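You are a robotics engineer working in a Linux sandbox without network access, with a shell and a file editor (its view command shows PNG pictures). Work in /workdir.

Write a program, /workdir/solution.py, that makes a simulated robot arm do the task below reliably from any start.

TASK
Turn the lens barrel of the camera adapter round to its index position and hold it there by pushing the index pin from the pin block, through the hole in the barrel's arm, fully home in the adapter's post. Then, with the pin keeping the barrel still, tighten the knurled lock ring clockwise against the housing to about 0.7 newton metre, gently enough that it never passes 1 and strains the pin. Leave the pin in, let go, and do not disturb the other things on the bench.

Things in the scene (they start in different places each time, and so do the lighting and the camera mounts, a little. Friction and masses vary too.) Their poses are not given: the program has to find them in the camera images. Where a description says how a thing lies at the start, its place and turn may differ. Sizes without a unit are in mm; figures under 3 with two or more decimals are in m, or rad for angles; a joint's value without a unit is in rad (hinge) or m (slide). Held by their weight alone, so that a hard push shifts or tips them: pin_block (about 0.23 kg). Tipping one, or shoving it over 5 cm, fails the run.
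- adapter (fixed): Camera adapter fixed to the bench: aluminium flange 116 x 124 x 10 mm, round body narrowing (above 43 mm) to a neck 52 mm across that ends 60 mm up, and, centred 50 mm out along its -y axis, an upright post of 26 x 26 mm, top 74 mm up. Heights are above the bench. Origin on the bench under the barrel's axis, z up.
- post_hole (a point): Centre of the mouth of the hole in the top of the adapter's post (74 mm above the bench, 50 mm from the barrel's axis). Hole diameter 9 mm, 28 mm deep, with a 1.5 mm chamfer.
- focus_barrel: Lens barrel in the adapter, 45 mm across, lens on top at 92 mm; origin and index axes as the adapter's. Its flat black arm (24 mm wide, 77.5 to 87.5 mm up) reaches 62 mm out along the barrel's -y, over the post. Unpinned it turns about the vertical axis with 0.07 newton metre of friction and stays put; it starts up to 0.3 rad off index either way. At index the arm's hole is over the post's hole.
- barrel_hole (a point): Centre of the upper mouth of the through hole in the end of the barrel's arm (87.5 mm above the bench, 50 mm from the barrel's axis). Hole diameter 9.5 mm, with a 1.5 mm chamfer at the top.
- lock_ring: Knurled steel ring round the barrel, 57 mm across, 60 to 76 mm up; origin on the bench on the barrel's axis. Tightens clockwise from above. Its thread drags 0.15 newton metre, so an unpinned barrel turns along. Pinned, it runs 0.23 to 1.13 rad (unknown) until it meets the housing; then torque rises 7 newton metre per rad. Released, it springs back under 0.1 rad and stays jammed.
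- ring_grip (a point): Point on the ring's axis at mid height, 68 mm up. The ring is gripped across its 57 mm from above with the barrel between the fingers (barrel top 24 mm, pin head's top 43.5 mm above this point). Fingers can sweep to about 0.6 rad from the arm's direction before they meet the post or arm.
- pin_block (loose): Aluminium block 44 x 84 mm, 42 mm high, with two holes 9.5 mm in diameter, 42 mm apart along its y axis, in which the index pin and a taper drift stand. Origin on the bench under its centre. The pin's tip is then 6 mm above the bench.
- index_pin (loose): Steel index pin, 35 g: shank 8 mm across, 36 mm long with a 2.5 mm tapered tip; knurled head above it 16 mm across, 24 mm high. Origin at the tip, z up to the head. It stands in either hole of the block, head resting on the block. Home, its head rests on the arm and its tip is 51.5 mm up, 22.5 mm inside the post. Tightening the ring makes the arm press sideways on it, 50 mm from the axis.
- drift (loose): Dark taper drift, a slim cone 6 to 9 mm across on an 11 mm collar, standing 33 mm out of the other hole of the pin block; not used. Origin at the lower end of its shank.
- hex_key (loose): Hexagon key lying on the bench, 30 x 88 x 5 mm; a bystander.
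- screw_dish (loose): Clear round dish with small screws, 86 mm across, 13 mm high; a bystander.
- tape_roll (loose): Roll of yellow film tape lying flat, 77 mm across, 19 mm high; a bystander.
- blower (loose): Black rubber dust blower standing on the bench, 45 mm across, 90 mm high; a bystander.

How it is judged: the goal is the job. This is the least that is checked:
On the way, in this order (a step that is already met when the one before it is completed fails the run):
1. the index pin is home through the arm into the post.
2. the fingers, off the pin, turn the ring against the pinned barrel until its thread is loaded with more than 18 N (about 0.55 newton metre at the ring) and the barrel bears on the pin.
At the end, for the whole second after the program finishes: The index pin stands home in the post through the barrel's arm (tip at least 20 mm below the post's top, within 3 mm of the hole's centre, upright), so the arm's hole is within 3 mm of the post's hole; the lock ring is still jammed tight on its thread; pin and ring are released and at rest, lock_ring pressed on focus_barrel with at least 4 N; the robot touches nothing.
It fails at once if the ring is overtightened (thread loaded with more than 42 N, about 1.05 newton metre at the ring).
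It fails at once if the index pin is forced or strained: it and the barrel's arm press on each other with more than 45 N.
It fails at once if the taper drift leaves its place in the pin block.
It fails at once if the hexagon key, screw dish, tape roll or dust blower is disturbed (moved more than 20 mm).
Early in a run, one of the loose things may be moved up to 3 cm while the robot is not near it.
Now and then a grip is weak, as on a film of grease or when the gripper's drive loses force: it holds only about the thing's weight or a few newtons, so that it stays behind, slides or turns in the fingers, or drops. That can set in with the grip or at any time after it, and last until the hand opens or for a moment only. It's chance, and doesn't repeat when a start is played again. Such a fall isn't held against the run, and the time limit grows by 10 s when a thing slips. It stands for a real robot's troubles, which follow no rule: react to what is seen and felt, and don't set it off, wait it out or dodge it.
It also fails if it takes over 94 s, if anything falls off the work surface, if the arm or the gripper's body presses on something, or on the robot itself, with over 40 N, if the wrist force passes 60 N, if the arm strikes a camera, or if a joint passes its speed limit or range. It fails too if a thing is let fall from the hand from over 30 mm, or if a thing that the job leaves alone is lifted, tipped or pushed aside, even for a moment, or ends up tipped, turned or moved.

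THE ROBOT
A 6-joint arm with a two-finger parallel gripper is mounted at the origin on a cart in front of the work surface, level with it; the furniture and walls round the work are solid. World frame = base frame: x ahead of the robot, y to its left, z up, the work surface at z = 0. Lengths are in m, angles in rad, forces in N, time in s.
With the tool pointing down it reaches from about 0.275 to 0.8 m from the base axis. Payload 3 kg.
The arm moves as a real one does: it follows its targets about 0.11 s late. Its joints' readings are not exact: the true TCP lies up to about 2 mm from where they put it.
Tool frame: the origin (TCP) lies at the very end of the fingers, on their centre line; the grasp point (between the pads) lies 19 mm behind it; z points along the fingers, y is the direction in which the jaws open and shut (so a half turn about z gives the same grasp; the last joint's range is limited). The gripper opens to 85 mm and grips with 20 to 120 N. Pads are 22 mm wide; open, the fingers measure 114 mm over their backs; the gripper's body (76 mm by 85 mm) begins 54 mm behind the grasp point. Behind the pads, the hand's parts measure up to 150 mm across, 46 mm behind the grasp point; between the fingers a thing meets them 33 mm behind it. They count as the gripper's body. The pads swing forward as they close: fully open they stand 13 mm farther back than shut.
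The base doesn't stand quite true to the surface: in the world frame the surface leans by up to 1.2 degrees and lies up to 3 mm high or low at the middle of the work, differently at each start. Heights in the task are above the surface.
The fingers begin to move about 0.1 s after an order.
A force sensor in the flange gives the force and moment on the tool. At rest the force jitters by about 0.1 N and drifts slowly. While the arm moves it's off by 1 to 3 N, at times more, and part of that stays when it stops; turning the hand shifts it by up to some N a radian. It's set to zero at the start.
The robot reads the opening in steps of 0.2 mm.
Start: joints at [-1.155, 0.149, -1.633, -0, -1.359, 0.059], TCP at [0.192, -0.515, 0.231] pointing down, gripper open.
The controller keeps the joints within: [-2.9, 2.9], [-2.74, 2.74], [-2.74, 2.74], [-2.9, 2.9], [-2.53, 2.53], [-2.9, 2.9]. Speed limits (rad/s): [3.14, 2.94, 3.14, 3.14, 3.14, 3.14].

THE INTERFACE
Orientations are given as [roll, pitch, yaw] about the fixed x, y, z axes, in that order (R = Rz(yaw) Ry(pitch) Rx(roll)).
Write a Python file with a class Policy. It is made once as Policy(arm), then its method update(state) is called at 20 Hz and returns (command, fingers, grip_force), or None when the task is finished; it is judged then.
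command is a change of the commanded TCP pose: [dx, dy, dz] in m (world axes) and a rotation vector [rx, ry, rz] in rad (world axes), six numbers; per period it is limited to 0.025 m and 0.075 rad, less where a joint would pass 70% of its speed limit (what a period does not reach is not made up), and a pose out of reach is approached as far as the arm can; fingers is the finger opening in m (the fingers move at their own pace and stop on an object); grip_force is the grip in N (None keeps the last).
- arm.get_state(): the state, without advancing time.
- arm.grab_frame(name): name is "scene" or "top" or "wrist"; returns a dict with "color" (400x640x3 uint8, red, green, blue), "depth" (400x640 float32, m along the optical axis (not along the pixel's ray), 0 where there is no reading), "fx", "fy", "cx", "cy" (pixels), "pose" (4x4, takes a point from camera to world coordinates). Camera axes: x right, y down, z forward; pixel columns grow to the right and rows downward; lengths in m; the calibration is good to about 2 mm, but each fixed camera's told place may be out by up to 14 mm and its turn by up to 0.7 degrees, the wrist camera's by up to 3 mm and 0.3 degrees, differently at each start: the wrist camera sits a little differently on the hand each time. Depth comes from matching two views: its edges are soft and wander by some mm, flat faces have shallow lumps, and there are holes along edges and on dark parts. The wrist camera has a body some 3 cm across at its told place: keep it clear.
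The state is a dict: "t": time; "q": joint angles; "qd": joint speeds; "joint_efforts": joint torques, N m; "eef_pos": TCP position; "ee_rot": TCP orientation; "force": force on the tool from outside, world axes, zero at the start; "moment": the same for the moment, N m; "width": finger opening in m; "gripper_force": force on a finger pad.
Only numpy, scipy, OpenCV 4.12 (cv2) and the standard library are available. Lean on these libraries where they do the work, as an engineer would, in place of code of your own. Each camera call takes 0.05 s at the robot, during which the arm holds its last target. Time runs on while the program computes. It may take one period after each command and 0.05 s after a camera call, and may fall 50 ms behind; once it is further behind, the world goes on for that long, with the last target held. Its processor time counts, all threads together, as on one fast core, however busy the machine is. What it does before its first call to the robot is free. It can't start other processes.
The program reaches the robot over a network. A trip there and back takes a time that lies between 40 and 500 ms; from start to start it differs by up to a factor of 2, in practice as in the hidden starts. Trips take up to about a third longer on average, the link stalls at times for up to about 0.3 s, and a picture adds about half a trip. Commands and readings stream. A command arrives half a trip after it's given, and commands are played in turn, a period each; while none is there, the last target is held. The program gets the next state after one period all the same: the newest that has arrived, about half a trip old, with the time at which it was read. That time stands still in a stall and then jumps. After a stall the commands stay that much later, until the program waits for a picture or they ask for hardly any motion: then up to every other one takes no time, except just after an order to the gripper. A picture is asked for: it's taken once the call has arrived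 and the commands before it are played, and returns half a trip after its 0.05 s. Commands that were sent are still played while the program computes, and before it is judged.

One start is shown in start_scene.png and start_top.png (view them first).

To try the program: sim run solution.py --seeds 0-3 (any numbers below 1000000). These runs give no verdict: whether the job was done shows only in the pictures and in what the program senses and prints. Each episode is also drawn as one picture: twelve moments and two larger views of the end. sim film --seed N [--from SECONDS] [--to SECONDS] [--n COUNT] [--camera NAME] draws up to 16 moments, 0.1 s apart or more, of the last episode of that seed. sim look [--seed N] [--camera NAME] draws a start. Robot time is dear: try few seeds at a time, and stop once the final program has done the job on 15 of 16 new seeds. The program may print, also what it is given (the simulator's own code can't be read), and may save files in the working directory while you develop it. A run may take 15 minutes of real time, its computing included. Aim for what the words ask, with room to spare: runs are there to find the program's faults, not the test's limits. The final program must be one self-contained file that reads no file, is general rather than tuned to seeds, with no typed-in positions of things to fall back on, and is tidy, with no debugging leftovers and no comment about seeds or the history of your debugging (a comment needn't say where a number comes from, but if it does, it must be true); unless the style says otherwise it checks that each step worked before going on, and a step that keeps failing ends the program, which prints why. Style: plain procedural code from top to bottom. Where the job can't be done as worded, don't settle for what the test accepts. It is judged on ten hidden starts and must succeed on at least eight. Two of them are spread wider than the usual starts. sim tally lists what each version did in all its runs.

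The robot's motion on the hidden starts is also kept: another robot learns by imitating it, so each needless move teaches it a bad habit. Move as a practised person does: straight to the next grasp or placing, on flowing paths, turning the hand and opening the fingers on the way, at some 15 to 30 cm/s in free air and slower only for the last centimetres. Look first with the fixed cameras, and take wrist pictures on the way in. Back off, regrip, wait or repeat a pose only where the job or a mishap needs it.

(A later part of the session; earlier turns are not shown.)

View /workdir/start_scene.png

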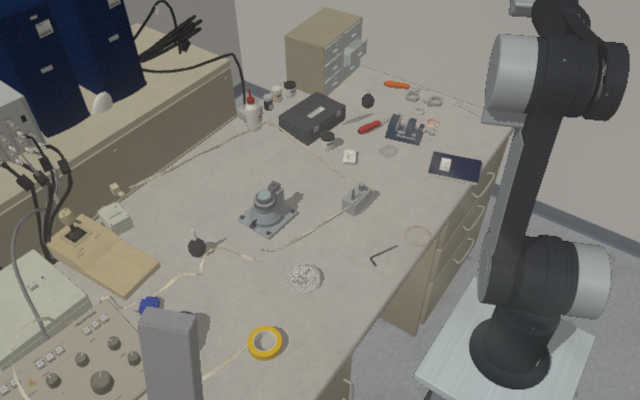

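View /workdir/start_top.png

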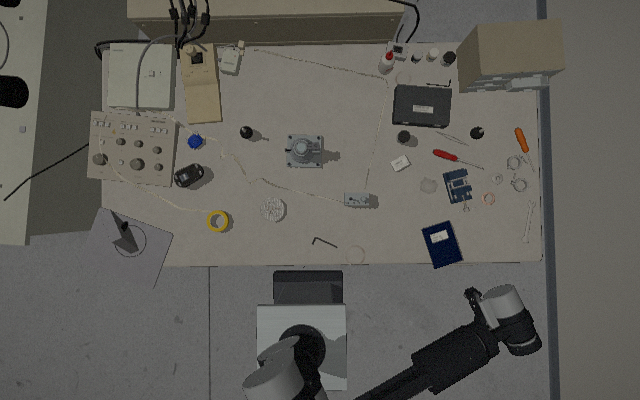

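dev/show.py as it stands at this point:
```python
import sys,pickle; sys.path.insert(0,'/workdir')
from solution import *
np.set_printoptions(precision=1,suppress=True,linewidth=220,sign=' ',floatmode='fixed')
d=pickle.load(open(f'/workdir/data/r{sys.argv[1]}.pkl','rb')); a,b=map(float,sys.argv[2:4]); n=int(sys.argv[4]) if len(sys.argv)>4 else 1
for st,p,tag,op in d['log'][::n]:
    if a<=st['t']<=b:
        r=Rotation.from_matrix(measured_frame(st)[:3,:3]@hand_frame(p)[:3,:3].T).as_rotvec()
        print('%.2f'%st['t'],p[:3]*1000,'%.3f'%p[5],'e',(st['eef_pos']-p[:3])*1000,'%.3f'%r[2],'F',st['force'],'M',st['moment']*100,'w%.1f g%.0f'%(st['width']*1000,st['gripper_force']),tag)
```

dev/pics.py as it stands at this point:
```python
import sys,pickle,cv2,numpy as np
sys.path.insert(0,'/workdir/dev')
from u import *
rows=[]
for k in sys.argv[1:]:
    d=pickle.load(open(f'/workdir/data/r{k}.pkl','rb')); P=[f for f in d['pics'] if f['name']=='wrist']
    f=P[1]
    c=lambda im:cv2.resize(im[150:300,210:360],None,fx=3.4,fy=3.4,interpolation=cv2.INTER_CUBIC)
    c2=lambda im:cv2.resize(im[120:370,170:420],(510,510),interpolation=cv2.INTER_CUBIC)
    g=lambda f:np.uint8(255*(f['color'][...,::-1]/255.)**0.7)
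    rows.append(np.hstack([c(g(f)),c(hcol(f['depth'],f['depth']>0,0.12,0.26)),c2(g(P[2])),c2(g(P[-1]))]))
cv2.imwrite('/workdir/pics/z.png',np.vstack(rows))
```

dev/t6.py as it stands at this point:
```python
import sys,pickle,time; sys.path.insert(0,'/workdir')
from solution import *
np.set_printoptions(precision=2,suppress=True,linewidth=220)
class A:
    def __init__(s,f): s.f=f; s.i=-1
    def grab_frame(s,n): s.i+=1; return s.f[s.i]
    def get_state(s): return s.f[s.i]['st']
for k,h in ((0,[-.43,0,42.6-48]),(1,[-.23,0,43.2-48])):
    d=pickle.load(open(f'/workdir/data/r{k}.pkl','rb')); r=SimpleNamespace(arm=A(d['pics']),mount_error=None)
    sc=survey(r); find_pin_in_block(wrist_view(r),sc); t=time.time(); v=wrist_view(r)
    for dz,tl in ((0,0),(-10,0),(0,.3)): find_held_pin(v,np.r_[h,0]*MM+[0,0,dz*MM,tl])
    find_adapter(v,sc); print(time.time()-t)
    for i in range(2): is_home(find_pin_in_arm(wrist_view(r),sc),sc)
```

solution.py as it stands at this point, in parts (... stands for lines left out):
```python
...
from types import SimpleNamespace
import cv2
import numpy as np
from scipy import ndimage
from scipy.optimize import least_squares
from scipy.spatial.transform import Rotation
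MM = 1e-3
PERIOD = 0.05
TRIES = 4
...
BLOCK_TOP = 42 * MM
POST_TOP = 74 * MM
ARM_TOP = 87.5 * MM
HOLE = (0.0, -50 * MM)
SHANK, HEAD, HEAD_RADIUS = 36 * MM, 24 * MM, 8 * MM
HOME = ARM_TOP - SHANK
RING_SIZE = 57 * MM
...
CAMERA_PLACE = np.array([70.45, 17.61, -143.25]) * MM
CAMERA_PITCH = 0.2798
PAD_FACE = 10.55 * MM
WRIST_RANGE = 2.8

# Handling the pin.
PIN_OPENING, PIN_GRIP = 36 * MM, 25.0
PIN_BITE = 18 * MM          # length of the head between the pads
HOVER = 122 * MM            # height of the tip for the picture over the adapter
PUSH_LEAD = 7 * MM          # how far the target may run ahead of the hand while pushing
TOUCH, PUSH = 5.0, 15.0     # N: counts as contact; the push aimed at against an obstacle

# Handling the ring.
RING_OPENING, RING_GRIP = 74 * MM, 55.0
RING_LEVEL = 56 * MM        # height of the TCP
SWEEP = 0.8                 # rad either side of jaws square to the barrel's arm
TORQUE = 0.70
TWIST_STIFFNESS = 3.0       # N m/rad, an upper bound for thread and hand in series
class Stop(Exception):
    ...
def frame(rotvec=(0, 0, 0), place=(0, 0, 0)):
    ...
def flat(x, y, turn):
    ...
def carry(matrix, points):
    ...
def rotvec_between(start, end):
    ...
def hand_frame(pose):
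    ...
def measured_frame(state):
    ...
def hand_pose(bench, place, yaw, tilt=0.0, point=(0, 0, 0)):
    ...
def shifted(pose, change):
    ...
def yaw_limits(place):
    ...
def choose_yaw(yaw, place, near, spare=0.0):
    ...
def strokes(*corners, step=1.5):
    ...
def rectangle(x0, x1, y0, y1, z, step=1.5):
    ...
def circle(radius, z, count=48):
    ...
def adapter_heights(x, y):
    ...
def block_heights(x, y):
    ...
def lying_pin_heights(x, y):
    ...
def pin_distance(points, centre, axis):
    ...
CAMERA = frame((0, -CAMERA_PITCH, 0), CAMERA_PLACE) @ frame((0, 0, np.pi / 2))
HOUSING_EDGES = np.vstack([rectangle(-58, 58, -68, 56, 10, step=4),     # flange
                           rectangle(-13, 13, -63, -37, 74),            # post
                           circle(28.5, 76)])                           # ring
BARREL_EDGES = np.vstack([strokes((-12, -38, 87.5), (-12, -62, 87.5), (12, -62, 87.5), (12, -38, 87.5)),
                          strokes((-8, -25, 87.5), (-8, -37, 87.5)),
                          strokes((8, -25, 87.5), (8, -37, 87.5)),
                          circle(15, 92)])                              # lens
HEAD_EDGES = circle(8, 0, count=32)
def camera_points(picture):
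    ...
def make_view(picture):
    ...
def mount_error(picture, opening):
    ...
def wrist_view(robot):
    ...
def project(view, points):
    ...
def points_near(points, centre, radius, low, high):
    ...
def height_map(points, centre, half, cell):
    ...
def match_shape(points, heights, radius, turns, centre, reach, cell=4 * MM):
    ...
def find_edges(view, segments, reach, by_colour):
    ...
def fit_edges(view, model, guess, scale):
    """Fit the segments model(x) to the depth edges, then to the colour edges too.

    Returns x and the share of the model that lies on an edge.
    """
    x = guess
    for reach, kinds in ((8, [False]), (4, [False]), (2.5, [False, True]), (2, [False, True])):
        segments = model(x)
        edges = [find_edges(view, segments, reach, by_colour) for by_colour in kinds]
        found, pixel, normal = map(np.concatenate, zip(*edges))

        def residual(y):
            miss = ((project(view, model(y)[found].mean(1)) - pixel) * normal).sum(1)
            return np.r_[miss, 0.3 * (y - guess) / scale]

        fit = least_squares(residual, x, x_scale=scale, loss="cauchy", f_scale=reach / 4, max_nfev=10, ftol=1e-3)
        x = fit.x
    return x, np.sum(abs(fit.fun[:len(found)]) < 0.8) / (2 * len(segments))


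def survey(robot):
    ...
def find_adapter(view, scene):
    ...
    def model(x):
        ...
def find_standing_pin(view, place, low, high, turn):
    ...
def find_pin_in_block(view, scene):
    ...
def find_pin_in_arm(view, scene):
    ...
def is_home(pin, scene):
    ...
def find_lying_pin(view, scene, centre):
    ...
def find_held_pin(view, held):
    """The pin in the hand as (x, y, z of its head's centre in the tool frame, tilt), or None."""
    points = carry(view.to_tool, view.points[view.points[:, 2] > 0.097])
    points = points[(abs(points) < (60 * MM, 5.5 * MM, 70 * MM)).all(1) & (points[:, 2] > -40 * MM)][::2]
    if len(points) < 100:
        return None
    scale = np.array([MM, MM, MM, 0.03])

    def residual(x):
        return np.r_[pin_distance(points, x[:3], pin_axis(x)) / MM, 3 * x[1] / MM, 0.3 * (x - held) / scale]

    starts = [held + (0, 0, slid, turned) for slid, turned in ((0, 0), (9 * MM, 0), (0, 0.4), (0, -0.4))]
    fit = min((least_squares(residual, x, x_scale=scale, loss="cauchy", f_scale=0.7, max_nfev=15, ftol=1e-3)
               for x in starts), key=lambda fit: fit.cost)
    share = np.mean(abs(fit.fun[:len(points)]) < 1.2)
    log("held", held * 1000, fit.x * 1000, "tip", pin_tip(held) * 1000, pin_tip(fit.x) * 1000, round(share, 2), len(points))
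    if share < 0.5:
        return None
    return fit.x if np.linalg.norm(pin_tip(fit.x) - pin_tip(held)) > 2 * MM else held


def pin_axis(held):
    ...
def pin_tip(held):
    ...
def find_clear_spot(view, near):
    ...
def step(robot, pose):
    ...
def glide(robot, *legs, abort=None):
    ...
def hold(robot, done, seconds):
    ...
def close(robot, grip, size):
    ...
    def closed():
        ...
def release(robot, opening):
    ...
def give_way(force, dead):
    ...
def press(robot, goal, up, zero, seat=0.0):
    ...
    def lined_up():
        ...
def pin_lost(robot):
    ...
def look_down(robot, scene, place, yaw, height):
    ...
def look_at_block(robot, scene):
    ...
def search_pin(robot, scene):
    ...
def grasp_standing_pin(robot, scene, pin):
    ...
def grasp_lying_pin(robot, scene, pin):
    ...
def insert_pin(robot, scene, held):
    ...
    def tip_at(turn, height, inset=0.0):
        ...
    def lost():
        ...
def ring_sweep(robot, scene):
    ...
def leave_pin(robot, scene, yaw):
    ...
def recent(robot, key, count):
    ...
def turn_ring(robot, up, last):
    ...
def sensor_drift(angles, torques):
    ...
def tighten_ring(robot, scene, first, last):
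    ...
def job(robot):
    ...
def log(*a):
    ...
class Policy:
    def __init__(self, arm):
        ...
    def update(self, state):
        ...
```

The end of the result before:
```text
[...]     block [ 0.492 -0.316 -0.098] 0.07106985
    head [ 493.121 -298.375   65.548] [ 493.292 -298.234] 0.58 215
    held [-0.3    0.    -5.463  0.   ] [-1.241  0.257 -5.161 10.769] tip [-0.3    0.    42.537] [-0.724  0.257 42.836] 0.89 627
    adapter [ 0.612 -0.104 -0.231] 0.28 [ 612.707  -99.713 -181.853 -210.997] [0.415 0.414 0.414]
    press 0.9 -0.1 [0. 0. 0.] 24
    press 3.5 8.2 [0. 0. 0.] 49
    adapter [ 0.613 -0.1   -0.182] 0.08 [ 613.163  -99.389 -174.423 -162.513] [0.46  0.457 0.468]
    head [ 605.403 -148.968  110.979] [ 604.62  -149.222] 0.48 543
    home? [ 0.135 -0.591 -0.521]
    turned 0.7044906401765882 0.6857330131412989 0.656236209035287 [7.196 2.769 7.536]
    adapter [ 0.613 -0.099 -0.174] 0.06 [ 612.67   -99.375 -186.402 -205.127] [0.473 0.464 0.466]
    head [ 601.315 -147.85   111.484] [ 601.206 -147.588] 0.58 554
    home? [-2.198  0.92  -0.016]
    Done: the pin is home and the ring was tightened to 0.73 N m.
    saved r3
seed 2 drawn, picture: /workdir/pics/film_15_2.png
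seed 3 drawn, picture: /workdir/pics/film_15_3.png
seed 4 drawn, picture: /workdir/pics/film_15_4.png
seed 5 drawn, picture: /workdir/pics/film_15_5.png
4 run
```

```bash
cd /workdir; python3 dev/show.py 4 2.5 21 2 | cut -c1-190; cat > dev/t7.py <<'E'
import sys,pickle,time,glob; sys.path.insert(0,'/workdir')
import solution as S
from solution import *
S.log=lambda *a:None
np.set_printoptions(precision=2,suppress=True,linewidth=220)
class A:
    def __init__(s,f): s.f=f; s.i=-1
    def grab_frame(s,n): s.i+=1; return s.f[s.i]
    def get_state(s): return s.f[s.i]['st']
rng=np.random.default_rng(0)
for k in map(int,sys.argv[1:]):
    d=pickle.load(open(f'/workdir/data/r{k}.pkl','rb')); r=SimpleNamespace(arm=A(d['pics']),mount_error=None)
    sc=survey(r); a0=sc.adapter.copy(); wrist_view(r); v=wrist_view(r); find_adapter(v,sc); ref=np.r_[sc.adapter,sc.swing]; E=[]; t=time.time()
    for i in range(20):
        sc.adapter=a0+rng.uniform(-1,1,3)*[.012,.012,.15]; ok=find_adapter(v,sc); E.append((np.r_[sc.adapter,sc.swing]-ref)*[1000,1000,50,50] if ok else np.full(4,99))
    print(k,(a0-ref[:3])*1000,np.abs(E).max(0),np.sum(np.abs(E).max(1)>1),(time.time()-t)/20)
E
OMP_NUM_THREADS=1 python3 dev/t7.py 0 1 2 3 4 5; python3 dev/pics.py 4 2
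```

View /workdir/pics/z.png

```text
2.83 [ 527.9 -274.4  151.1] -1.762 e [-0.6 -1.9  4.6] -0.006 F [-0.3 -1.2 -1.0] M [-1.1  0.3 -0.8] w36.1 g0 grasp_standing_pin/glide
2.92 [ 527.6 -270.0  140.2] -1.749 e [-0.1 -6.4 15.5] -0.019 F [-0.2 -1.2 -1.0] M [-1.7  0.1  0.2] w36.1 g0 grasp_standing_pin/glide
3.02 [ 527.2 -263.7  124.4] -1.729 e [  0.6 -12.6  31.2] -0.039 F [-0.1 -1.7 -1.2] M [-0.8  0.6  0.8] w36.1 g0 grasp_standing_pin/glide
3.12 [ 526.7 -256.7  106.9] -1.707 e [  2.5 -19.7  48.3] -0.060 F [-0.7 -1.2 -0.7] M [-0.5  2.9 -0.0] w36.1 g0 grasp_standing_pin/glide
3.22 [ 526.3 -250.3   90.8] -1.687 e [  5.4 -25.1  60.8] -0.071 F [ 0.5 -2.5  1.0] M [-3.8 -2.8  0.9] w36.1 g0 grasp_standing_pin/glide
3.33 [ 526.1 -246.0   76.5] -1.674 e [  3.9 -23.8  59.6] -0.065 F [-0.3 -1.4 -0.4] M [-1.3  0.8 -0.0] w36.1 g0 grasp_standing_pin/glide
3.41 [ 526.1 -244.5   66.2] -1.669 e [  2.6 -19.1  55.1] -0.053 F [ 0.1 -1.1 -0.6] M [-0.3  0.8  1.3] w36.1 g0 grasp_standing_pin/glide
3.51 [ 526.3 -244.4   58.5] -1.669 e [  1.9 -12.3  45.8] -0.032 F [-0.0 -0.6 -0.5] M [-0.9  0.6  1.1] w36.1 g0 grasp_standing_pin/glide
3.61 [ 526.5 -244.3   51.6] -1.669 e [ 1.4 -6.5 37.1] -0.015 F [-0.4 -0.4 -1.1] M [ 2.1  1.8 -0.5] w36.1 g0 grasp_standing_pin/glide
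3.72 [ 526.5 -244.3   47.5] -1.669 e [ 0.9 -2.5 26.9] -0.003 F [ 0.0 -0.5 -0.7] M [ 1.1  2.4 -0.3] w36.1 g0 grasp_standing_pin/glide
3.81 [ 526.6 -244.3   46.8] -1.669 e [ 0.5 -1.1 18.5] -0.001 F [ 0.4  0.1 -0.5] M [ 0.1  1.3 -0.9] w36.1 g0 grasp_standing_pin/glide
3.92 [ 526.6 -244.3   46.8] -1.669 e [ 0.6 -0.9 10.0] -0.000 F [ 0.5 -0.0 -0.7] M [-0.5  0.6  0.5] w36.1 g0 grasp_standing_pin/close/hold
4.01 [ 526.6 -244.3   46.8] -1.669 e [ 0.4 -0.7  4.5] -0.000 F [ 0.6 -1.1 -0.6] M [-0.5  1.2  1.5] w36.1 g0 grasp_standing_pin/close/hold
4.12 [ 526.6 -244.3   46.8] -1.669 e [ 0.1 -0.5  0.9] -0.000 F [-0.3 -1.2 -0.2] M [-0.6  3.0  0.2] w36.1 g0 grasp_standing_pin/close/hold
4.22 [ 526.6 -244.3   46.8] -1.669 e [ 0.1 -0.4  0.6] -0.000 F [-0.1 -0.7 -0.1] M [-2.1  3.6 -0.2] w31.2 g0 grasp_standing_pin/close/hold
4.32 [ 526.6 -244.3   46.8] -1.669 e [ 0.2 -0.4  0.6] -0.000 F [-0.0 -1.0 -0.2] M [-0.7  2.2  0.6] w17.7 g0 grasp_standing_pin/close/hold
4.42 [ 526.5 -244.3   49.8] -1.669 e [ 0.3 -0.4 -2.3] -0.000 F [-0.5 -0.8  4.6] M [ 0.7  1.8 -0.3] w14.5 g27 insert_pin/glide
4.52 [ 526.3 -244.4   57.7] -1.669 e [  0.4  -0.4 -10.3] -0.000 F [-0.6 -0.9  4.3] M [ 0.7  2.1  0.4] w14.5 g27 insert_pin/glide
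4.62 [ 526.1 -244.5   68.4] -1.669 e [  0.7  -0.3 -20.9] -0.000 F [-0.6 -0.9  4.7] M [-0.0  1.6 -1.3] w14.5 g27 insert_pin/glide
4.71 [ 525.9 -244.6   80.0] -1.669 e [  0.9  -0.2 -32.5] -0.000 F [-0.5 -0.7  4.4] M [-0.1  2.4  0.6] w14.5 g27 insert_pin/glide
4.82 [ 525.5 -244.7   95.2] -1.669 e [  0.7   0.2 -47.3] -0.000 F [-0.1 -0.1 -1.1] M [-2.3 -1.2 -0.6] w14.5 g26 insert_pin/glide
4.91 [ 525.2 -244.9  110.8] -1.669 e [ -1.9   1.6 -57.5] 0.000 F [ 0.0 -0.5 -2.8] M [-6.4 -7.3 -0.8] w14.5 g26 insert_pin/glide
5.03 [ 524.9 -245.0  126.4] -1.669 e [ -2.8   2.3 -59.5] 0.001 F [ 1.0 -1.0 -2.2] M [-0.6  1.5 -0.0] w14.5 g26 insert_pin/glide
5.11 [ 528.5 -241.9  139.7] -1.665 e [ -4.9  -1.3 -59.9] -0.003 F [-0.2 -1.6 -1.7] M [-0.0 10.4  0.0] w14.5 g26 insert_pin/glide
5.19 [ 538.2 -234.0  147.8] -1.655 e [-13.5  -9.6 -53.8] -0.012 F [-0.0 -0.2 -0.3] M [-0.8  0.6  0.7] w14.5 g26 insert_pin/glide
5.32 [ 552.7 -222.2  151.2] -1.641 e [-27.3 -21.6 -36.3] -0.026 F [ 0.8 -1.8 -0.6] M [-1.7  0.7  0.4] w14.5 g26 insert_pin/glide
5.42 [ 570.1 -208.1  155.0] -1.624 e [-43.9 -35.7 -23.5] -0.042 F [-0.6 -0.9 -1.1] M [-5.0  5.8  1.2] w14.5 g26 insert_pin/glide
5.53 [ 588.0 -193.5  159.0] -1.607 e [-56.3 -46.8 -15.2] -0.057 F [ 0.1 -0.8 -2.1] M [-2.2  4.4  0.5] w14.5 g26 insert_pin/glide
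5.62 [ 604.1 -180.4  162.5] -1.591 e [-62.1 -52.6  -9.3] -0.064 F [-0.2 -1.5 -1.2] M [-3.8  4.6  0.6] w14.5 g26 insert_pin/glide
5.71 [ 616.4 -170.4  165.2] -1.579 e [-60.7 -51.5  -7.4] -0.063 F [-0.1 -0.3  0.1] M [-2.3  3.3  0.5] w14.5 g26 insert_pin/glide
5.81 [ 623.3 -164.9  166.7] -1.572 e [-50.7 -42.6  -5.9] -0.052 F [-0.1 -0.8 -0.7] M [-2.1  3.9  0.6] w14.5 g26 insert_pin/glide
5.92 [ 624.3 -164.0  166.9] -1.571 e [-31.4 -26.4  -1.9] -0.033 F [-0.8  0.3 -1.2] M [-0.4  0.5  0.4] w14.5 g26 insert_pin/glide
6.51 [ 625.7 -163.2  163.2] -1.571 e [-1.3 -0.5  4.9] 0.000 F [ 0.3 -0.6 -0.3] M [-2.1  2.1  0.3] w14.5 g26 insert_pin/glide
6.63 [ 629.0 -161.3  153.8] -1.571 e [-4.7 -2.4 13.8] 0.000 F [ 0.5  0.2 -0.2] M [-0.8  1.7 -0.5] w14.5 g26 insert_pin/glide
6.73 [ 632.5 -159.3  143.9] -1.571 e [-8.3 -4.5 23.5] 0.000 F [ 0.3 -0.1 -0.1] M [-1.3  1.0 -0.8] w14.5 g26 insert_pin/glide
6.83 [ 634.3 -158.3  138.7] -1.571 e [-10.5  -5.8  27.2] -0.001 F [-1.2 -1.1 -0.4] M [-5.1  3.3 -0.3] w14.5 g26 insert_pin/glide
6.90 [ 634.4 -158.3  138.5] -1.571 e [-9.8 -5.4 24.3] -0.002 F [-0.5 -0.6 -0.8] M [-1.4  5.4  1.0] w14.5 g26 insert_pin/press/hold
7.03 [ 634.4 -158.3  138.5] -1.571 e [-2.7 -3.3 13.0] -0.001 F [ 0.2 -1.3 -1.0] M [-1.0  1.4  0.3] w14.5 g26 insert_pin/press/hold
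7.12 [ 634.4 -158.2  137.1] -1.571 e [ 0.5 -1.4  7.0] 0.000 F [ 0.6 -0.9 -2.6] M [ 1.0 -0.5 -0.2] w14.5 g26 insert_pin/press
7.22 [ 634.5 -158.2  134.1] -1.571 e [ 1.7 -0.5  6.7] 0.001 F [ 1.3 -0.1 -1.1] M [ 1.2 -1.2  0.8] w14.5 g26 insert_pin/press
7.32 [ 634.5 -158.2  132.9] -1.571 e [ 1.2 -0.3  7.0] 0.000 F [-0.3 -0.8 -1.4] M [-0.2  0.6  0.2] w14.5 g26 insert_pin/press
7.43 [ 634.5 -158.2  131.9] -1.571 e [ 0.5 -0.2  7.0] 0.000 F [-0.2 -0.7 -1.4] M [-0.2  3.0  0.5] w14.5 g26 insert_pin/press
7.52 [ 634.6 -158.2  130.9] -1.571 e [ 0.5 -0.2  7.0] 0.000 F [ 0.2 -0.9 -1.8] M [ 0.1  0.6  0.5] w14.5 g26 insert_pin/press
7.62 [ 634.6 -158.2  129.7] -1.571 e [ 0.4 -0.2  7.0] 0.000 F [ 0.4 -0.8 -1.1] M [ 1.1  1.3  0.8] w14.5 g26 insert_pin/press
7.72 [ 634.6 -158.2  127.5] -1.571 e [ 0.2 -0.2  7.0] 0.000 F [ 0.1 -1.1 -0.7] M [-0.7  1.0 -0.8] w14.5 g26 insert_pin/press
7.83 [ 634.7 -158.1  125.6] -1.571 e [ 0.0 -0.2  7.0] 0.000 F [ 0.1 -0.8 -1.0] M [ 0.9  2.0  0.1] w14.5 g26 insert_pin/press
7.92 [ 634.7 -158.1  125.0] -1.571 e [-0.0 -0.2  6.4] 0.000 F [ 0.2 -1.1 -0.9] M [ 0.4  0.9  0.4] w14.5 g26 insert_pin/press
8.03 [ 634.7 -158.1  125.0] -1.571 e [ 0.2 -0.2  4.9] 0.000 F [ 0.6 -0.1  0.8] M [21.5 -9.7  0.4] w14.5 g26 insert_pin/press
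8.13 [ 634.7 -158.1  125.0] -1.571 e [ 0.4 -0.2  3.2] 0.000 F [ 0.5 -0.0 -0.6] M [ 37.2 -21.3   0.7] w14.5 g26 insert_pin/press
8.23 [ 634.0 -158.3  125.0] -1.571 e [ 0.8 -0.0  1.1] 0.000 F [ 1.0  1.0 -1.1] M [ 41.7 -20.6   1.2] w14.5 g26 insert_pin/glide
8.33 [ 630.5 -159.1  124.9] -1.571 e [ 4.1  0.8  0.4] 0.000 F [ 1.3  0.6 -0.8] M [ 38.0 -18.3   0.2] w14.5 g26 insert_pin/glide
8.43 [ 626.3 -159.7  124.8] -1.571 e [ 8.3  1.5  0.5] 0.000 F [ 1.1  0.5 -0.4] M [ 37.2 -16.1   2.2] w14.5 g26 insert_pin/glide
8.53 [ 623.6 -160.0  124.8] -1.571 e [ 11.0   1.8   0.5] 0.000 F [ 0.9  0.6 -0.7] M [ 38.6 -10.9   1.6] w14.5 g26 insert_pin/glide
8.62 [ 623.6 -160.0  124.8] -1.571 e [10.1  2.0 -0.9] 0.000 F [ 2.2  1.0 -0.1] M [ 35.1 -45.0   1.9] w14.5 g26 insert_pin/press/hold
8.73 [ 623.6 -160.0  124.8] -1.571 e [ 5.2  2.9 -4.8] 0.000 F [ 1.4 -0.1 -1.6] M [ -5.7 -32.9   0.4] w14.5 g26 insert_pin/press/hold
8.82 [ 623.6 -160.0  124.8] -1.571 e [ 1.8  3.5 -4.1] 0.003 F [ 1.1 -1.8 -2.2] M [-28.5 -26.2   1.0] w14.5 g26 insert_pin/press/hold
8.92 [ 623.6 -160.0  124.8] -1.571 e [ 0.5  3.4 -1.7] 0.004 F [ 1.0 -1.5 -1.7] M [-23.6 -26.9  -1.1] w14.5 g26 insert_pin/press/hold
9.02 [ 623.6 -160.0  124.8] -1.571 e [ 0.4  2.2 -0.1] 0.003 F [ 0.9 -0.7 -1.4] M [-0.7 -6.8  2.0] w14.5 g26 insert_pin/press/hold
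9.13 [ 623.6 -160.0  121.8] -1.571 e [ 0.2  1.1  3.1] 0.002 F [ 1.7  0.0 -1.5] M [ 15.6 -31.5   1.2] w14.5 g26 insert_pin/press
9.22 [ 623.7 -160.0  118.8] -1.571 e [-0.0  0.6  6.1] 0.001 F [ 0.8  0.6 -1.3] M [ 23.3 -28.7  -0.9] w14.5 g26 insert_pin/press
9.33 [ 623.7 -160.0  117.8] -1.571 e [-0.2  0.2  7.0] 0.000 F [ 0.9  0.9 -1.2] M [ 31.5 -28.5  -0.5] w14.5 g26 insert_pin/press
9.43 [ 623.7 -160.0  117.8] -1.571 e [ 0.3 -0.2  7.0] 0.000 F [-0.1  1.1 -0.5] M [32.2 -7.5  0.9] w14.5 g26 insert_pin/press
9.53 [ 623.7 -160.0  116.6] -1.571 e [ 0.5 -0.3  7.0] 0.000 F [ 0.1  1.1  0.0] M [35.3 -0.3  1.7] w14.5 g26 insert_pin/press
9.61 [ 623.8 -160.0  115.7] -1.571 e [ 0.6 -0.4  7.0] 0.000 F [-0.3  0.9 -0.7] M [ 37.5   4.5   1.8] w14.5 g26 insert_pin/press
9.73 [ 623.8 -160.0  115.3] -1.571 e [ 0.7 -0.4  7.0] 0.000 F [-0.2  1.1 -0.5] M [ 37.7   9.7   1.3] w14.5 g26 insert_pin/press
9.82 [ 623.8 -160.0  114.5] -1.571 e [ 0.8 -0.4  7.0] 0.000 F [ 0.0  1.1 -0.5] M [ 39.9   6.3   2.1] w14.5 g26 insert_pin/press
9.93 [ 623.8 -159.9  112.3] -1.571 e [ 0.7 -0.4  6.8] 0.000 F [-0.4  0.8  0.5] M [ 39.6   3.1   0.5] w14.5 g26 insert_pin/press
10.03 [ 623.9 -159.9  109.9] -1.571 e [ 0.3 -0.4  7.0] 0.000 F [ 1.0  2.1 -0.8] M [ 43.5 -19.0   1.0] w14.5 g26 insert_pin/press
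10.13 [ 623.9 -159.9  109.0] -1.571 e [ 0.2 -0.4  7.0] 0.000 F [ 0.9  1.4  0.0] M [ 45.4 -22.6   0.6] w14.5 g26 insert_pin/press
10.23 [ 623.9 -159.9  108.5] -1.571 e [ 0.2 -0.4  6.5] 0.000 F [ 0.3  0.6  1.8] M [46.9 -4.7  1.8] w14.5 g26 insert_pin/press
10.32 [ 624.0 -159.9  105.8] -1.571 e [-0.0 -0.4  6.9] 0.000 F [-0.3  1.5 -0.5] M [48.8 -2.0  1.1] w14.5 g26 insert_pin/press
10.43 [ 624.0 -159.9  103.2] -1.571 e [-0.2 -0.4  7.0] 0.000 F [-0.1  1.7 -0.9] M [ 52.0 -12.4  -0.7] w14.5 g26 insert_pin/press
10.53 [ 624.1 -159.8  102.2] -1.571 e [-0.2 -0.4  7.0] 0.000 F [-0.1  2.0 -0.3] M [52.6 -9.9  1.1] w14.5 g26 insert_pin/press
10.63 [ 624.1 -159.8  101.3] -1.571 e [-0.2 -0.4  7.0] 0.000 F [-0.6  1.7 -0.3] M [ 51.1   4.6   1.5] w14.5 g26 insert_pin/press
10.72 [ 624.1 -159.8   99.3] -1.571 e [-0.1 -0.4  7.0] 0.000 F [ 0.5  1.4 -0.9] M [ 55.4   3.3   2.1] w14.5 g26 insert_pin/press
10.82 [ 624.2 -159.8   96.6] -1.571 e [-0.2 -0.4  7.0] 0.000 F [ 0.0  2.5  0.1] M [62.7 -7.9  0.4] w14.5 g26 insert_pin/press
10.93 [ 624.2 -159.8   95.8] -1.571 e [-0.2 -0.4  6.6] 0.000 F [ 0.4  2.5  0.6] M [64.6 -4.5  1.6] w14.5 g26 insert_pin/press
11.03 [ 624.2 -159.8   95.0] -1.571 e [-0.1 -0.4  6.4] 0.000 F [-0.1  2.2 -0.1] M [ 64.4   6.7   2.0] w14.5 g26 insert_pin/press
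11.08 [ 624.2 -159.8   94.2] -1.571 e [-0.1 -0.5  6.3] 0.000 F [ 0.4  2.8 -0.3] M [ 69.2   6.8   2.4] w14.5 g26 insert_pin/press
11.23 [ 624.2 -159.8   93.4] -1.571 e [-0.1 -0.5  3.6] 0.000 F [-0.1  2.4  0.0] M [79.6 -1.4  1.9] w14.5 g26 insert_pin/press
11.33 [ 624.3 -159.7   92.6] -1.571 e [-0.1 -0.5  3.4] 0.000 F [ 0.2  3.2 -0.8] M [83.6 -1.2  2.5] w14.5 g26 insert_pin/press
11.41 [ 624.3 -159.7   92.3] -1.571 e [-0.1 -0.5  3.3] 0.000 F [-0.2  3.4 -0.3] M [ 83.5   4.8   0.5] w14.5 g26 insert_pin/press
11.51 [ 624.2 -159.7   95.3] -1.571 e [ 0.0 -0.5 -0.0] 0.000 F [-2.3  4.5  6.4] M [ 103.8   36.7    1.1] w14.5 g27 leave_pin/release/hold
11.61 [ 624.2 -159.7   95.3] -1.571 e [ 0.1 -0.5 -0.1] 0.000 F [-3.9  5.3 11.7] M [ 114.8   68.7    0.4] w14.5 g27 leave_pin/release/hold
11.72 [ 624.2 -159.7   95.3] -1.571 e [ 0.2 -0.5 -0.2] 0.000 F [-5.6  6.0 17.0] M [ 127.3   97.1    2.2] w14.5 g28 leave_pin/release/hold
11.82 [ 624.2 -159.7   95.3] -1.571 e [ 0.2 -0.5 -0.2] 0.000 F [-5.6  5.8 17.5] M [ 128.0  101.5    1.7] w14.5 g28 leave_pin/release/hold
11.92 [ 624.2 -159.7   96.4] -1.571 e [ 0.1 -0.7 -1.6] 0.000 F [-0.7 -0.8 -2.9] M [-2.1  8.7 -0.4] w19.3 g0 leave_pin/glide
12.03 [ 624.0 -159.6  103.8] -1.571 e [ 0.3 -0.7 -9.0] 0.000 F [-0.4 -0.7 -1.3] M [-0.3  3.7 -0.7] w35.3 g0 leave_pin/glide
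12.12 [ 623.8 -159.5  113.8] -1.570 e [  0.5  -0.8 -19.0] -0.001 F [ 0.1 -0.0 -0.9] M [ 2.6  1.1 -0.7] w48.9 g0 leave_pin/glide
12.21 [ 623.6 -157.7  120.4] -1.541 e [  0.7  -2.6 -25.5] -0.030 F [-0.2 -0.1 -1.0] M [ 1.3  1.8 -0.7] w62.5 g0 leave_pin/glide
12.32 [ 623.3 -153.9  121.6] -1.476 e [  0.9  -6.5 -26.8] -0.095 F [ 0.8 -0.6 -1.3] M [-0.7 -2.2 -0.1] w73.8 g0 leave_pin/glide
12.43 [ 623.0 -148.2  123.0] -1.380 e [ -2.4 -11.4 -26.0] -0.191 F [ 0.1 -1.4 -2.0] M [ 0.6  0.8  0.1] w74.0 g0 leave_pin/glide
12.53 [ 622.6 -141.2  124.6] -1.262 e [ -2.8 -18.3 -17.7] -0.307 F [-0.1 -0.2 -0.6] M [ 2.9  2.0 -0.3] w74.0 g0 leave_pin/glide
12.62 [ 622.1 -133.5  126.4] -1.133 e [ -0.2 -26.4  -8.9] -0.405 F [ 0.0 -1.5 -0.5] M [-0.1 -0.9 -0.6] w74.0 g0 leave_pin/glide
12.73 [ 621.6 -125.9  128.1] -1.005 e [  0.7 -32.6  -6.4] -0.466 F [-0.0 -0.8 -1.3] M [-0.6  2.3 -0.2] w74.0 g0 leave_pin/glide
12.82 [ 621.2 -119.1  129.7] -0.890 e [  2.1 -35.7  -5.4] -0.495 F [ 0.1 -0.9 -1.6] M [ 0.5  2.1  0.5] w74.0 g0 leave_pin/glide
12.93 [ 620.9 -113.6  131.0] -0.797 e [  3.8 -34.9  -3.1] -0.462 F [ 0.6  0.4 -1.1] M [ 0.0  0.9 -0.2] w74.0 g0 leave_pin/glide
12.99 [ 620.7 -110.0  131.8] -0.736 e [  3.9 -34.6  -2.6] -0.450 F [-0.6  0.0 -0.6] M [ 0.9  3.4 -1.9] w74.0 g0 leave_pin/glide
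13.12 [ 620.6 -108.6  132.1] -0.713 e [  3.3 -26.2  -0.7] -0.305 F [-1.0 -1.4 -0.3] M [ 1.4  3.3 -0.3] w74.0 g0 leave_pin/glide
13.22 [ 620.6 -108.6  131.6] -0.713 e [  3.0 -19.2   1.5] -0.192 F [-1.2 -1.0 -0.5] M [ 0.0  2.8 -0.9] w74.0 g0 tighten_ring/glide
13.83 [ 620.7 -108.5  127.5] -0.713 e [ 0.4 -1.9  5.7] -0.001 F [-0.3 -0.3 -0.2] M [-0.7  2.6 -0.4] w74.0 g0 tighten_ring/glide
13.91 [ 620.8 -108.3  119.6] -0.713 e [ 0.2 -1.4 13.4] -0.001 F [-0.7 -0.2 -0.7] M [-0.4  3.6 -1.5] w74.0 g0 tighten_ring/glide
14.03 [ 620.9 -108.1  109.0] -0.713 e [-0.1 -1.1 23.7] -0.000 F [-0.9 -0.1 -0.5] M [-0.2  2.8 -0.8] w74.0 g0 tighten_ring/glide
14.10 [ 621.0 -107.9   96.8] -0.713 e [-0.9 -1.1 35.4] 0.000 F [-0.8  0.2 -0.5] M [-1.0  2.7  0.1] w74.0 g0 tighten_ring/glide
14.22 [ 621.2 -107.6   84.4] -0.713 e [-1.0 -1.0 45.0] 0.000 F [-0.5  0.0  0.5] M [-0.8  2.6  0.2] w74.0 g0 tighten_ring/glide
14.33 [ 621.4 -107.4   73.2] -0.713 e [ 0.2 -1.2 46.3] 0.000 F [ 0.3  0.0  0.2] M [ 0.2  1.2 -0.0] w74.0 g0 tighten_ring/glide
14.43 [ 621.5 -107.2   64.5] -0.713 e [-0.3 -1.1 42.5] 0.000 F [-0.3  0.5 -0.3] M [-0.6  3.0 -0.7] w74.0 g0 tighten_ring/glide
14.53 [ 621.5 -107.1   59.2] -0.713 e [-0.4 -0.9 34.0] 0.000 F [-0.9  0.2 -0.4] M [-1.1  2.8 -0.4] w74.0 g0 tighten_ring/glide
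14.62 [ 621.5 -107.1   57.9] -0.713 e [-0.5 -0.7 23.5] -0.000 F [-0.8 -0.5 -1.4] M [-1.1  3.9 -0.2] w74.0 g0 tighten_ring/glide
14.72 [ 621.5 -107.1   57.9] -0.713 e [-0.5 -0.5 13.5] -0.000 F [-1.6 -0.3 -0.3] M [-2.2  2.1 -1.0] w74.0 g0 tighten_ring/turn_ring/close/hold
14.80 [ 621.5 -107.1   57.9] -0.713 e [-0.4 -0.3  6.6] -0.000 F [-0.4 -0.7 -1.0] M [-1.5  2.0 -1.0] w74.0 g0 tighten_ring/turn_ring/close/hold
14.91 [ 621.5 -107.1   57.9] -0.713 e [-0.3 -0.2  1.4] -0.000 F [-1.2 -0.1 -0.9] M [ 0.2  3.4 -0.1] w74.0 g0 tighten_ring/turn_ring/close/hold
15.02 [ 621.5 -107.1   57.9] -0.713 e [-0.1 -0.2  0.4] 0.000 F [-1.3 -0.4 -1.0] M [-0.8  2.4 -1.7] w71.6 g0 tighten_ring/turn_ring/close/hold
15.13 [ 621.5 -107.1   58.1] -0.735 e [-0.0 -0.4  0.4] 0.022 F [-10.7  -2.8  27.7] M [-66.9 172.8   1.1] w55.2 g50 tighten_ring/turn_ring
15.23 [ 621.5 -107.1   58.5] -0.780 e [ 0.0 -0.4  0.1] 0.068 F [-10.6  -3.4  27.6] M [-79.4 194.3   2.3] w55.2 g57 tighten_ring/turn_ring
15.32 [ 621.5 -107.1   59.0] -0.825 e [ 0.0 -0.4 -0.4] 0.113 F [-10.8  -3.2  27.1] M [-83.9 201.1   0.7] w55.2 g57 tighten_ring/turn_ring
15.43 [ 621.5 -107.1   59.4] -0.870 e [ 0.0 -0.4 -0.8] 0.157 F [-10.5  -3.1  27.0] M [-84.3 201.0   7.7] w55.2 g57 tighten_ring/turn_ring
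15.52 [ 621.5 -107.1   59.8] -0.915 e [ 0.0 -0.4 -1.3] 0.176 F [-9.9 -3.2 26.4] M [-83.6 201.7   8.8] w55.2 g57 tighten_ring/turn_ring
15.62 [ 621.5 -107.1   60.3] -0.960 e [ 0.0 -0.4 -1.7] 0.177 F [-9.4 -3.0 27.3] M [-85.2 197.0  21.3] w55.2 g57 tighten_ring/turn_ring
15.72 [ 621.5 -107.1   60.7] -1.004 e [ 0.0 -0.4 -2.1] 0.176 F [-9.1 -4.1 26.4] M [-84.6 199.5  21.5] w55.2 g57 tighten_ring/turn_ring
15.83 [ 621.5 -107.1   61.2] -1.049 e [ 0.0 -0.4 -2.6] 0.173 F [-10.2  -4.1  26.7] M [-83.4 202.6  21.0] w55.2 g57 tighten_ring/turn_ring
15.93 [ 621.5 -107.1   61.6] -1.092 e [ 0.0 -0.4 -3.0] 0.175 F [-9.9 -3.9 27.4] M [-81.7 204.7  22.0] w55.2 g57 tighten_ring/turn_ring
16.02 [ 621.5 -107.1   62.0] -1.135 e [-0.0 -0.4 -3.4] 0.174 F [-8.1 -4.2 24.6] M [-79.1 151.0  21.9] w55.2 g57 tighten_ring/turn_ring
16.13 [ 621.5 -107.1   62.4] -1.175 e [-0.1 -0.4 -3.8] 0.166 F [-7.8 -4.5 25.4] M [-79.9 149.5  19.9] w55.2 g57 tighten_ring/turn_ring
16.23 [ 621.5 -107.1   62.8] -1.220 e [-0.1 -0.4 -4.2] 0.167 F [-5.7 -4.2 26.2] M [-77.3 124.5  20.8] w55.2 g57 tighten_ring/turn_ring
16.33 [ 621.5 -107.1   63.2] -1.265 e [-0.1 -0.4 -4.6] 0.168 F [-4.1 -4.0 24.3] M [-75.3  92.6  21.0] w55.2 g57 tighten_ring/turn_ring
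16.42 [ 621.5 -107.1   63.6] -1.309 e [-0.1 -0.4 -5.0] 0.178 F [-5.8 -4.5 25.3] M [-76.2  93.5  20.1] w55.2 g57 tighten_ring/turn_ring
16.53 [ 621.5 -107.1   64.0] -1.354 e [-0.2 -0.4 -5.3] 0.173 F [-2.4 -4.2 22.8] M [-73.6  36.8  20.4] w55.2 g57 tighten_ring/turn_ring
16.62 [ 621.5 -107.1   64.3] -1.382 e [-0.2 -0.3 -5.7] 0.160 F [-2.1 -3.8 23.5] M [-66.8  32.6  25.0] w55.2 g57 tighten_ring/turn_ring
16.73 [ 621.5 -107.1   64.7] -1.389 e [-0.1 -0.3 -6.0] 0.119 F [-0.9 -3.3 21.9] M [-50.8  21.1  37.5] w55.2 g57 tighten_ring/turn_ring
16.83 [ 621.5 -107.1   64.8] -1.399 e [-0.1 -0.3 -6.0] 0.085 F [ 0.8 -1.8 12.4] M [-40.2   8.0  47.9] w55.2 g56 tighten_ring/turn_ring
16.93 [ 621.5 -107.1   64.9] -1.413 e [-0.2 -0.3 -6.1] 0.064 F [ 3.2 -0.8 12.2] M [-31.3 -48.8  53.4] w55.1 g56 tighten_ring/turn_ring
17.03 [ 621.5 -107.1   64.9] -1.425 e [-0.1 -0.2 -6.2] 0.052 F [ 4.2 -1.1 12.2] M [-24.3 -54.6  57.3] w55.1 g56 tighten_ring/turn_ring
17.10 [ 621.5 -107.1   65.0] -1.431 e [-0.1 -0.2 -6.2] 0.048 F [ 4.7 -1.2 12.1] M [-20.4 -58.4  58.5] w55.1 g56 tighten_ring/turn_ring
17.23 [ 621.5 -107.1   65.1] -1.431 e [-0.1 -0.2 -6.3] 0.033 F [ 5.7 -0.7 12.0] M [-15.4 -67.0  63.3] w55.1 g56 tighten_ring/turn_ring
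17.32 [ 621.5 -107.1   65.2] -1.436 e [-0.1 -0.2 -6.4] 0.028 F [ 5.1 -0.6 11.8] M [-11.8 -69.8  64.5] w55.1 g56 tighten_ring/turn_ring
17.43 [ 621.5 -107.1   65.2] -1.443 e [-0.1 -0.2 -6.4] 0.024 F [ 4.2 -0.4 12.0] M [ -8.2 -71.7  65.7] w55.1 g56 tighten_ring/turn_ring
17.52 [ 621.5 -107.1   65.2] -1.443 e [-0.1 -0.2 -6.4] 0.020 F [ 5.1 -0.2 11.0] M [ -5.4 -73.4  66.8] w55.1 g56 tighten_ring/release/hold
17.63 [ 621.5 -107.1   65.2] -1.443 e [-0.1 -0.2 -6.3] 0.017 F [ 5.7 -0.9  3.2] M [-11.6 -73.9  67.8] w55.1 g57 tighten_ring/release/hold
17.72 [ 621.5 -107.1   65.2] -1.443 e [-0.1 -0.2 -6.3] 0.012 F [ 5.4 -0.2  3.3] M [-10.8 -74.9  70.7] w55.1 g57 tighten_ring/release/hold
17.82 [ 621.5 -107.1   65.2] -1.443 e [-0.2 -0.2 -6.5] 0.007 F [  9.4   0.1 -14.0] M [  -0.3 -136.9   48.9] w56.5 g14 tighten_ring/release/hold
17.93 [ 621.5 -107.1   65.2] -1.443 e [-2.1  0.1 -6.3] 0.003 F [ 0.0 -0.2 -1.5] M [ 0.9  4.0  0.5] w71.4 g0 tighten_ring/hold
18.02 [ 621.5 -107.1   69.4] -1.443 e [-2.1  0.2 -9.1] 0.002 F [-0.2 -1.1 -1.0] M [-1.5  2.4  0.1] w74.0 g0 glide
18.12 [ 621.2 -107.3   81.1] -1.443 e [ -1.6   0.2 -19.0] 0.001 F [ 0.2 -1.1 -0.7] M [-1.8  0.8  0.3] w74.0 g0 glide
18.23 [ 620.9 -107.4   97.6] -1.443 e [ -1.2   0.4 -34.4] 0.001 F [ 1.1 -1.4 -0.3] M [-2.0 -0.0  0.6] w74.0 g0 glide
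18.32 [ 620.6 -107.6  115.3] -1.443 e [ -0.8   0.6 -51.0] 0.000 F [ 1.2 -1.0 -0.9] M [-1.3  0.4  0.3] w74.0 g0 glide
18.43 [ 620.3 -107.8  130.1] -1.443 e [ -0.2   0.7 -59.7] 0.000 F [ 0.0 -0.8 -2.1] M [-0.1  1.6  0.4] w74.0 g0 glide
18.52 [ 620.1 -107.9  138.8] -1.443 e [  0.3   0.8 -55.5] 0.000 F [ 0.8 -0.1 -1.7] M [-0.3  0.9  0.9] w74.0 g0 glide
18.63 [ 620.1 -107.9  140.2] -1.443 e [  0.8   0.8 -37.8] 0.001 F [-0.1 -0.8 -1.1] M [-1.2  1.1 -0.9] w74.0 g0 glide
0 [  3.58   3.04 124.3 ] [99. 99. 99. 99.] 2 0.06268887519836426
1 [-6.02 19.11 30.45] [0.01 0.   0.01 0.06] 0 0.06277576684951783
2 [-7.86  5.79 72.22] [0.01 0.01 0.01 0.02] 0 0.060408174991607666
3 [-0.71  3.71 50.95] [0.02 0.04 0.04 0.01] 0 0.060937774181365964
4 [  4.61 -12.65 -58.01] [0.01 0.01 0.01 0.02] 0 0.061164891719818114
5 [ 9.77  6.39 72.31] [0.02 0.01 0.03 0.02] 0 0.061091911792755124
```

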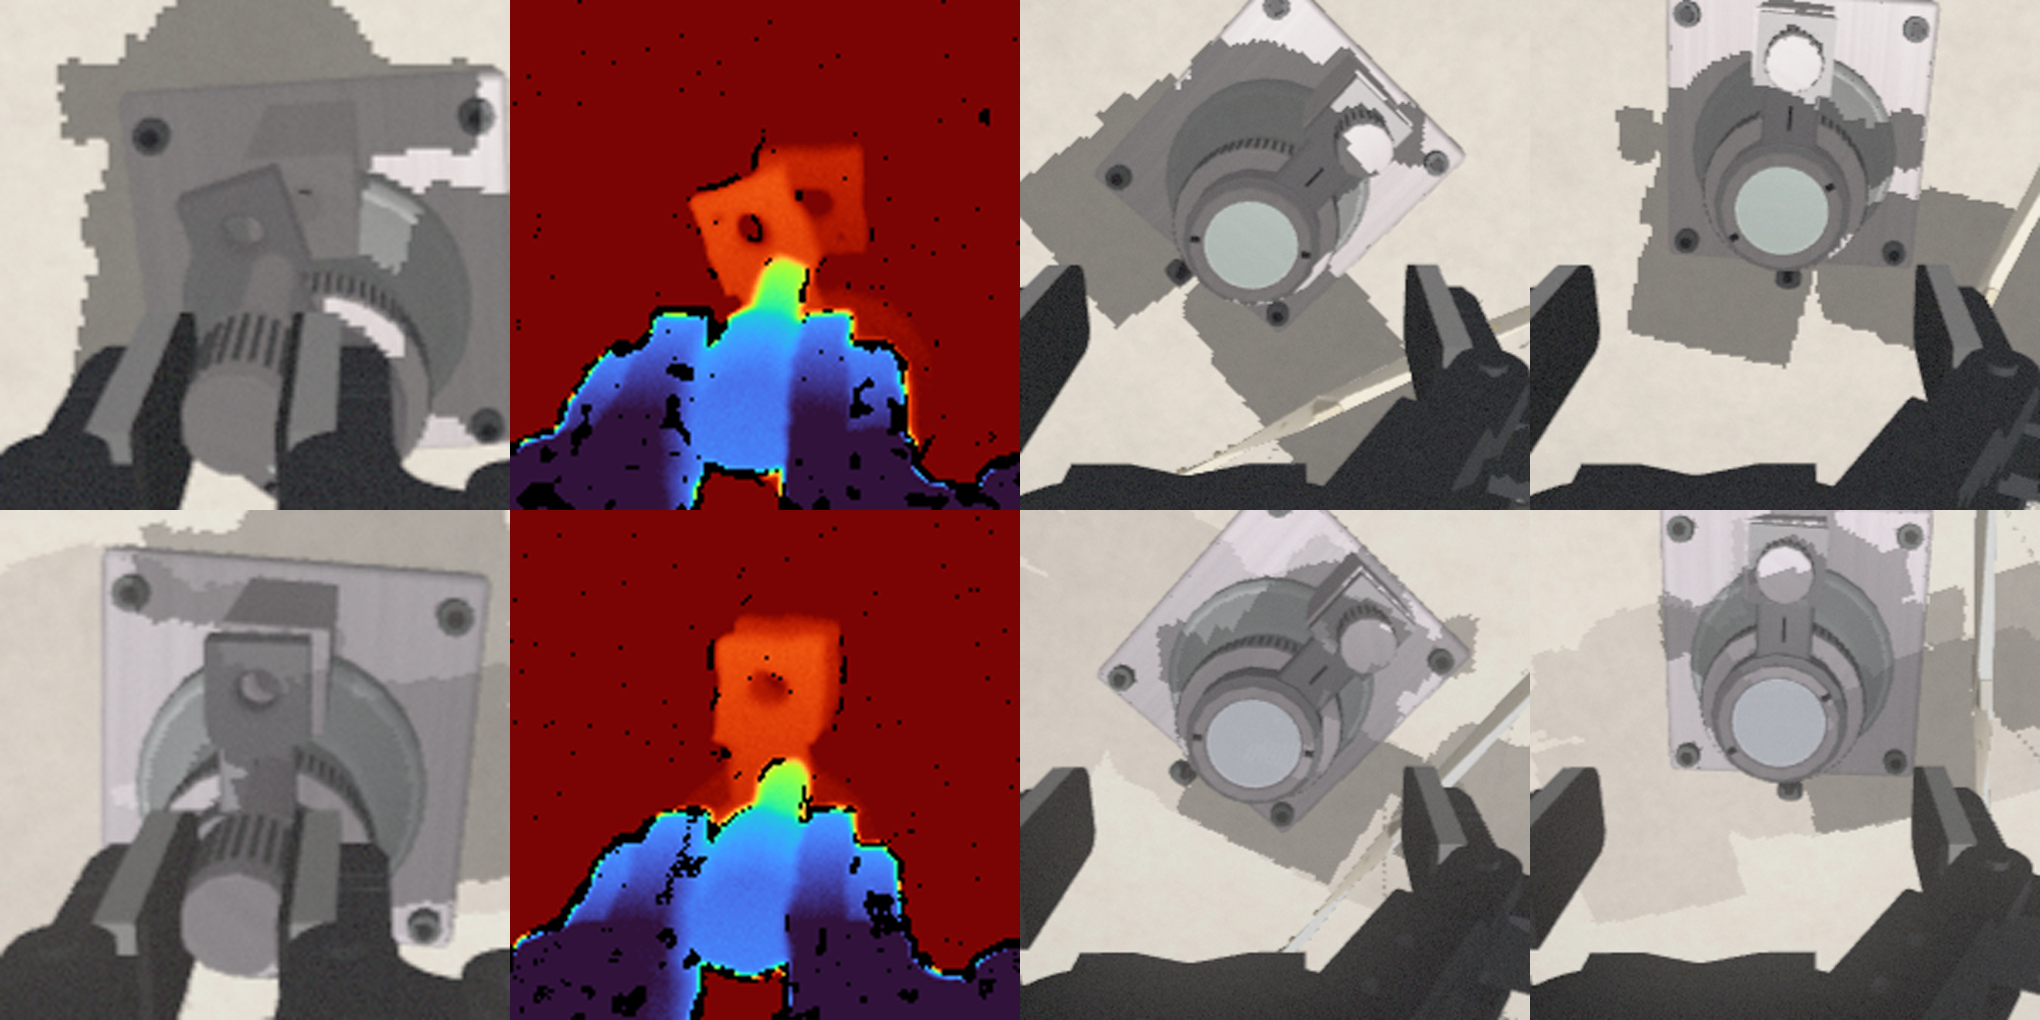

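```bash
cd /workdir; python3 - <<'E'
s=open('solution.py').read()
s=s.replace("""    if share < 0.5:
        return None
    return fit.x if np.linalg.norm(pin_tip(fit.x) - pin_tip(held)) > 2 * MM else held""","""    moved = abs(fit.x - held) > (2 * MM, np.inf, 1.5 * MM, 0.05)
    return np.where(moved, fit.x, held) if share > 0.5 else None""")
s=s.replace('''in the tool frame, tilt), or None."""''','''in the tool frame, tilt), or None.

    The picture overrules what is known from the grasp only where the pin has clearly moved.
    """''')
s=s.replace("HOVER = 122 * MM","HOVER = 135 * MM")
s=s.replace("((8, [False]), (4, [False])","((12, [False]), (7, [False]), (4, [False])")
open('solution.py','w').write(s)
E
OMP_NUM_THREADS=1 python3 dev/t7.py 0 1 2 3 4 5; OMP_NUM_THREADS=1 python3 dev/t6.py | grep -v held;  python3 - <<'E'
import pickle,numpy as np
for k in range(2,6):
    L=pickle.load(open(f'/workdir/data/r{k}.pkl','rb'))['log']
    i=[j for j,l in enumerate(L) if l[2]=='insert_pin/press']; gap=np.flatnonzero(np.diff(i)>1)[0]
    print(k,np.round([(L[j][0]['eef_pos']-L[j][1][:3])[2]*1000 for j in range(i[gap],i[gap+1])],1), np.round((L[i[gap+1]][1]-L[i[gap]][1])[:2]*1000))
E
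```

```text
0 [  3.57   3.02 124.04] [0.01 0.02 0.03 0.02] 0 0.07473814487457275
1 [-6.02 19.11 30.45] [0.01 0.01 0.01 0.06] 0 0.07299073934555053
2 [-7.85  5.8  72.  ] [0.01 0.02 0.01 0.01] 0 0.06842079162597656
3 [-0.72  3.69 50.87] [0.01 0.02 0.01 0.01] 0 0.06808608770370483
4 [  4.6  -12.66 -58.19] [0.01 0.04 0.01 0.04] 0 0.06910432577133178
5 [ 9.76  6.39 72.41] [0.01 0.01 0.02 0.01] 0 0.06895647048950196
survey [ 0.7  -0.14 -0.26] 0.08726409 [ 0.5  -0.24  0.  ] 0.092583194
block [ 0.49 -0.24  0.1 ] 0.10499085
head [ 485.88 -221.01   65.81] [ 486.66 -221.32] 0.62 209
adapter [ 0.69 -0.14 -0.36] 0.26 [ 692.43 -139.02 -385.84 -256.01] [0.38 0.38 0.38]
0.13040661811828613
adapter [ 0.69 -0.14 -0.39] 0.08 [ 692.88 -138.47 -389.42 -365.31] [0.46 0.47 0.46]
head [ 674.61 -185.18  111.66] [ 674.64 -185.  ] 0.75 542
home? [ 0.74 -0.28  0.16]
adapter [ 0.69 -0.14 -0.39] 0.07 [ 692.46 -138.58 -386.63 -435.4 ] [0.47 0.47 0.47]
head [ 670.71 -183.99  112.05] [ 670.85 -183.94] 0.62 593
home? [-2.76  0.95  0.55]
survey [ 0.65 -0.08  0.39] 0.05097618 [ 0.55 -0.26 -0.2 ] 0.11884679
block [ 0.56 -0.28 -0.2 ] 0.15885274
head [ 550.84 -300.65   65.74] [ 551.65 -300.91] 0.48 257
adapter [ 0.66 -0.1   0.39] 0.18 [658.02 -99.11 362.25 522.72] [0.48 0.48 0.49]
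0.1409451961517334
adapter [ 0.65 -0.1   0.46] 0.08 [658.22 -99.06 359.95 372.18] [0.49 0.48 0.48]
head [ 676.65 -146.24  111.34] [ 676.52 -145.95] 0.53 562
home? [ 0.68 -0.09 -0.16]
adapter [ 0.66 -0.1   0.36] 0.08 [657.87 -98.97 358.71 328.7 ] [0.42 0.42 0.42]
head [ 672.96 -147.03  111.53] [ 672.8  -146.57] 0.48 575
home? [-2.63 -0.78  0.03]
2 [2.6 1.5 0.8 0.5 0.4 0.4 0.4 0.4] [-2.  1.]
3 [1.6 0.9 0.8 0.8 0.7 0.7 0.7 0.7] [ 1. -0.]
4 [ 2.1  1.1  0.5  0.4  0.4  0.5  0.5  0.5  0.1 -0.9 -3.4 -4.8 -4.8 -4.1
 -3.2 -1.7 -0.6 -0.1] [-11.  -2.]
5 [ 1.9  0.9  0.6  0.4  0.4  0.4  0.4  0.4 -0.2 -2.2 -4.2 -5.1 -5. ] [-10.   2.]
```

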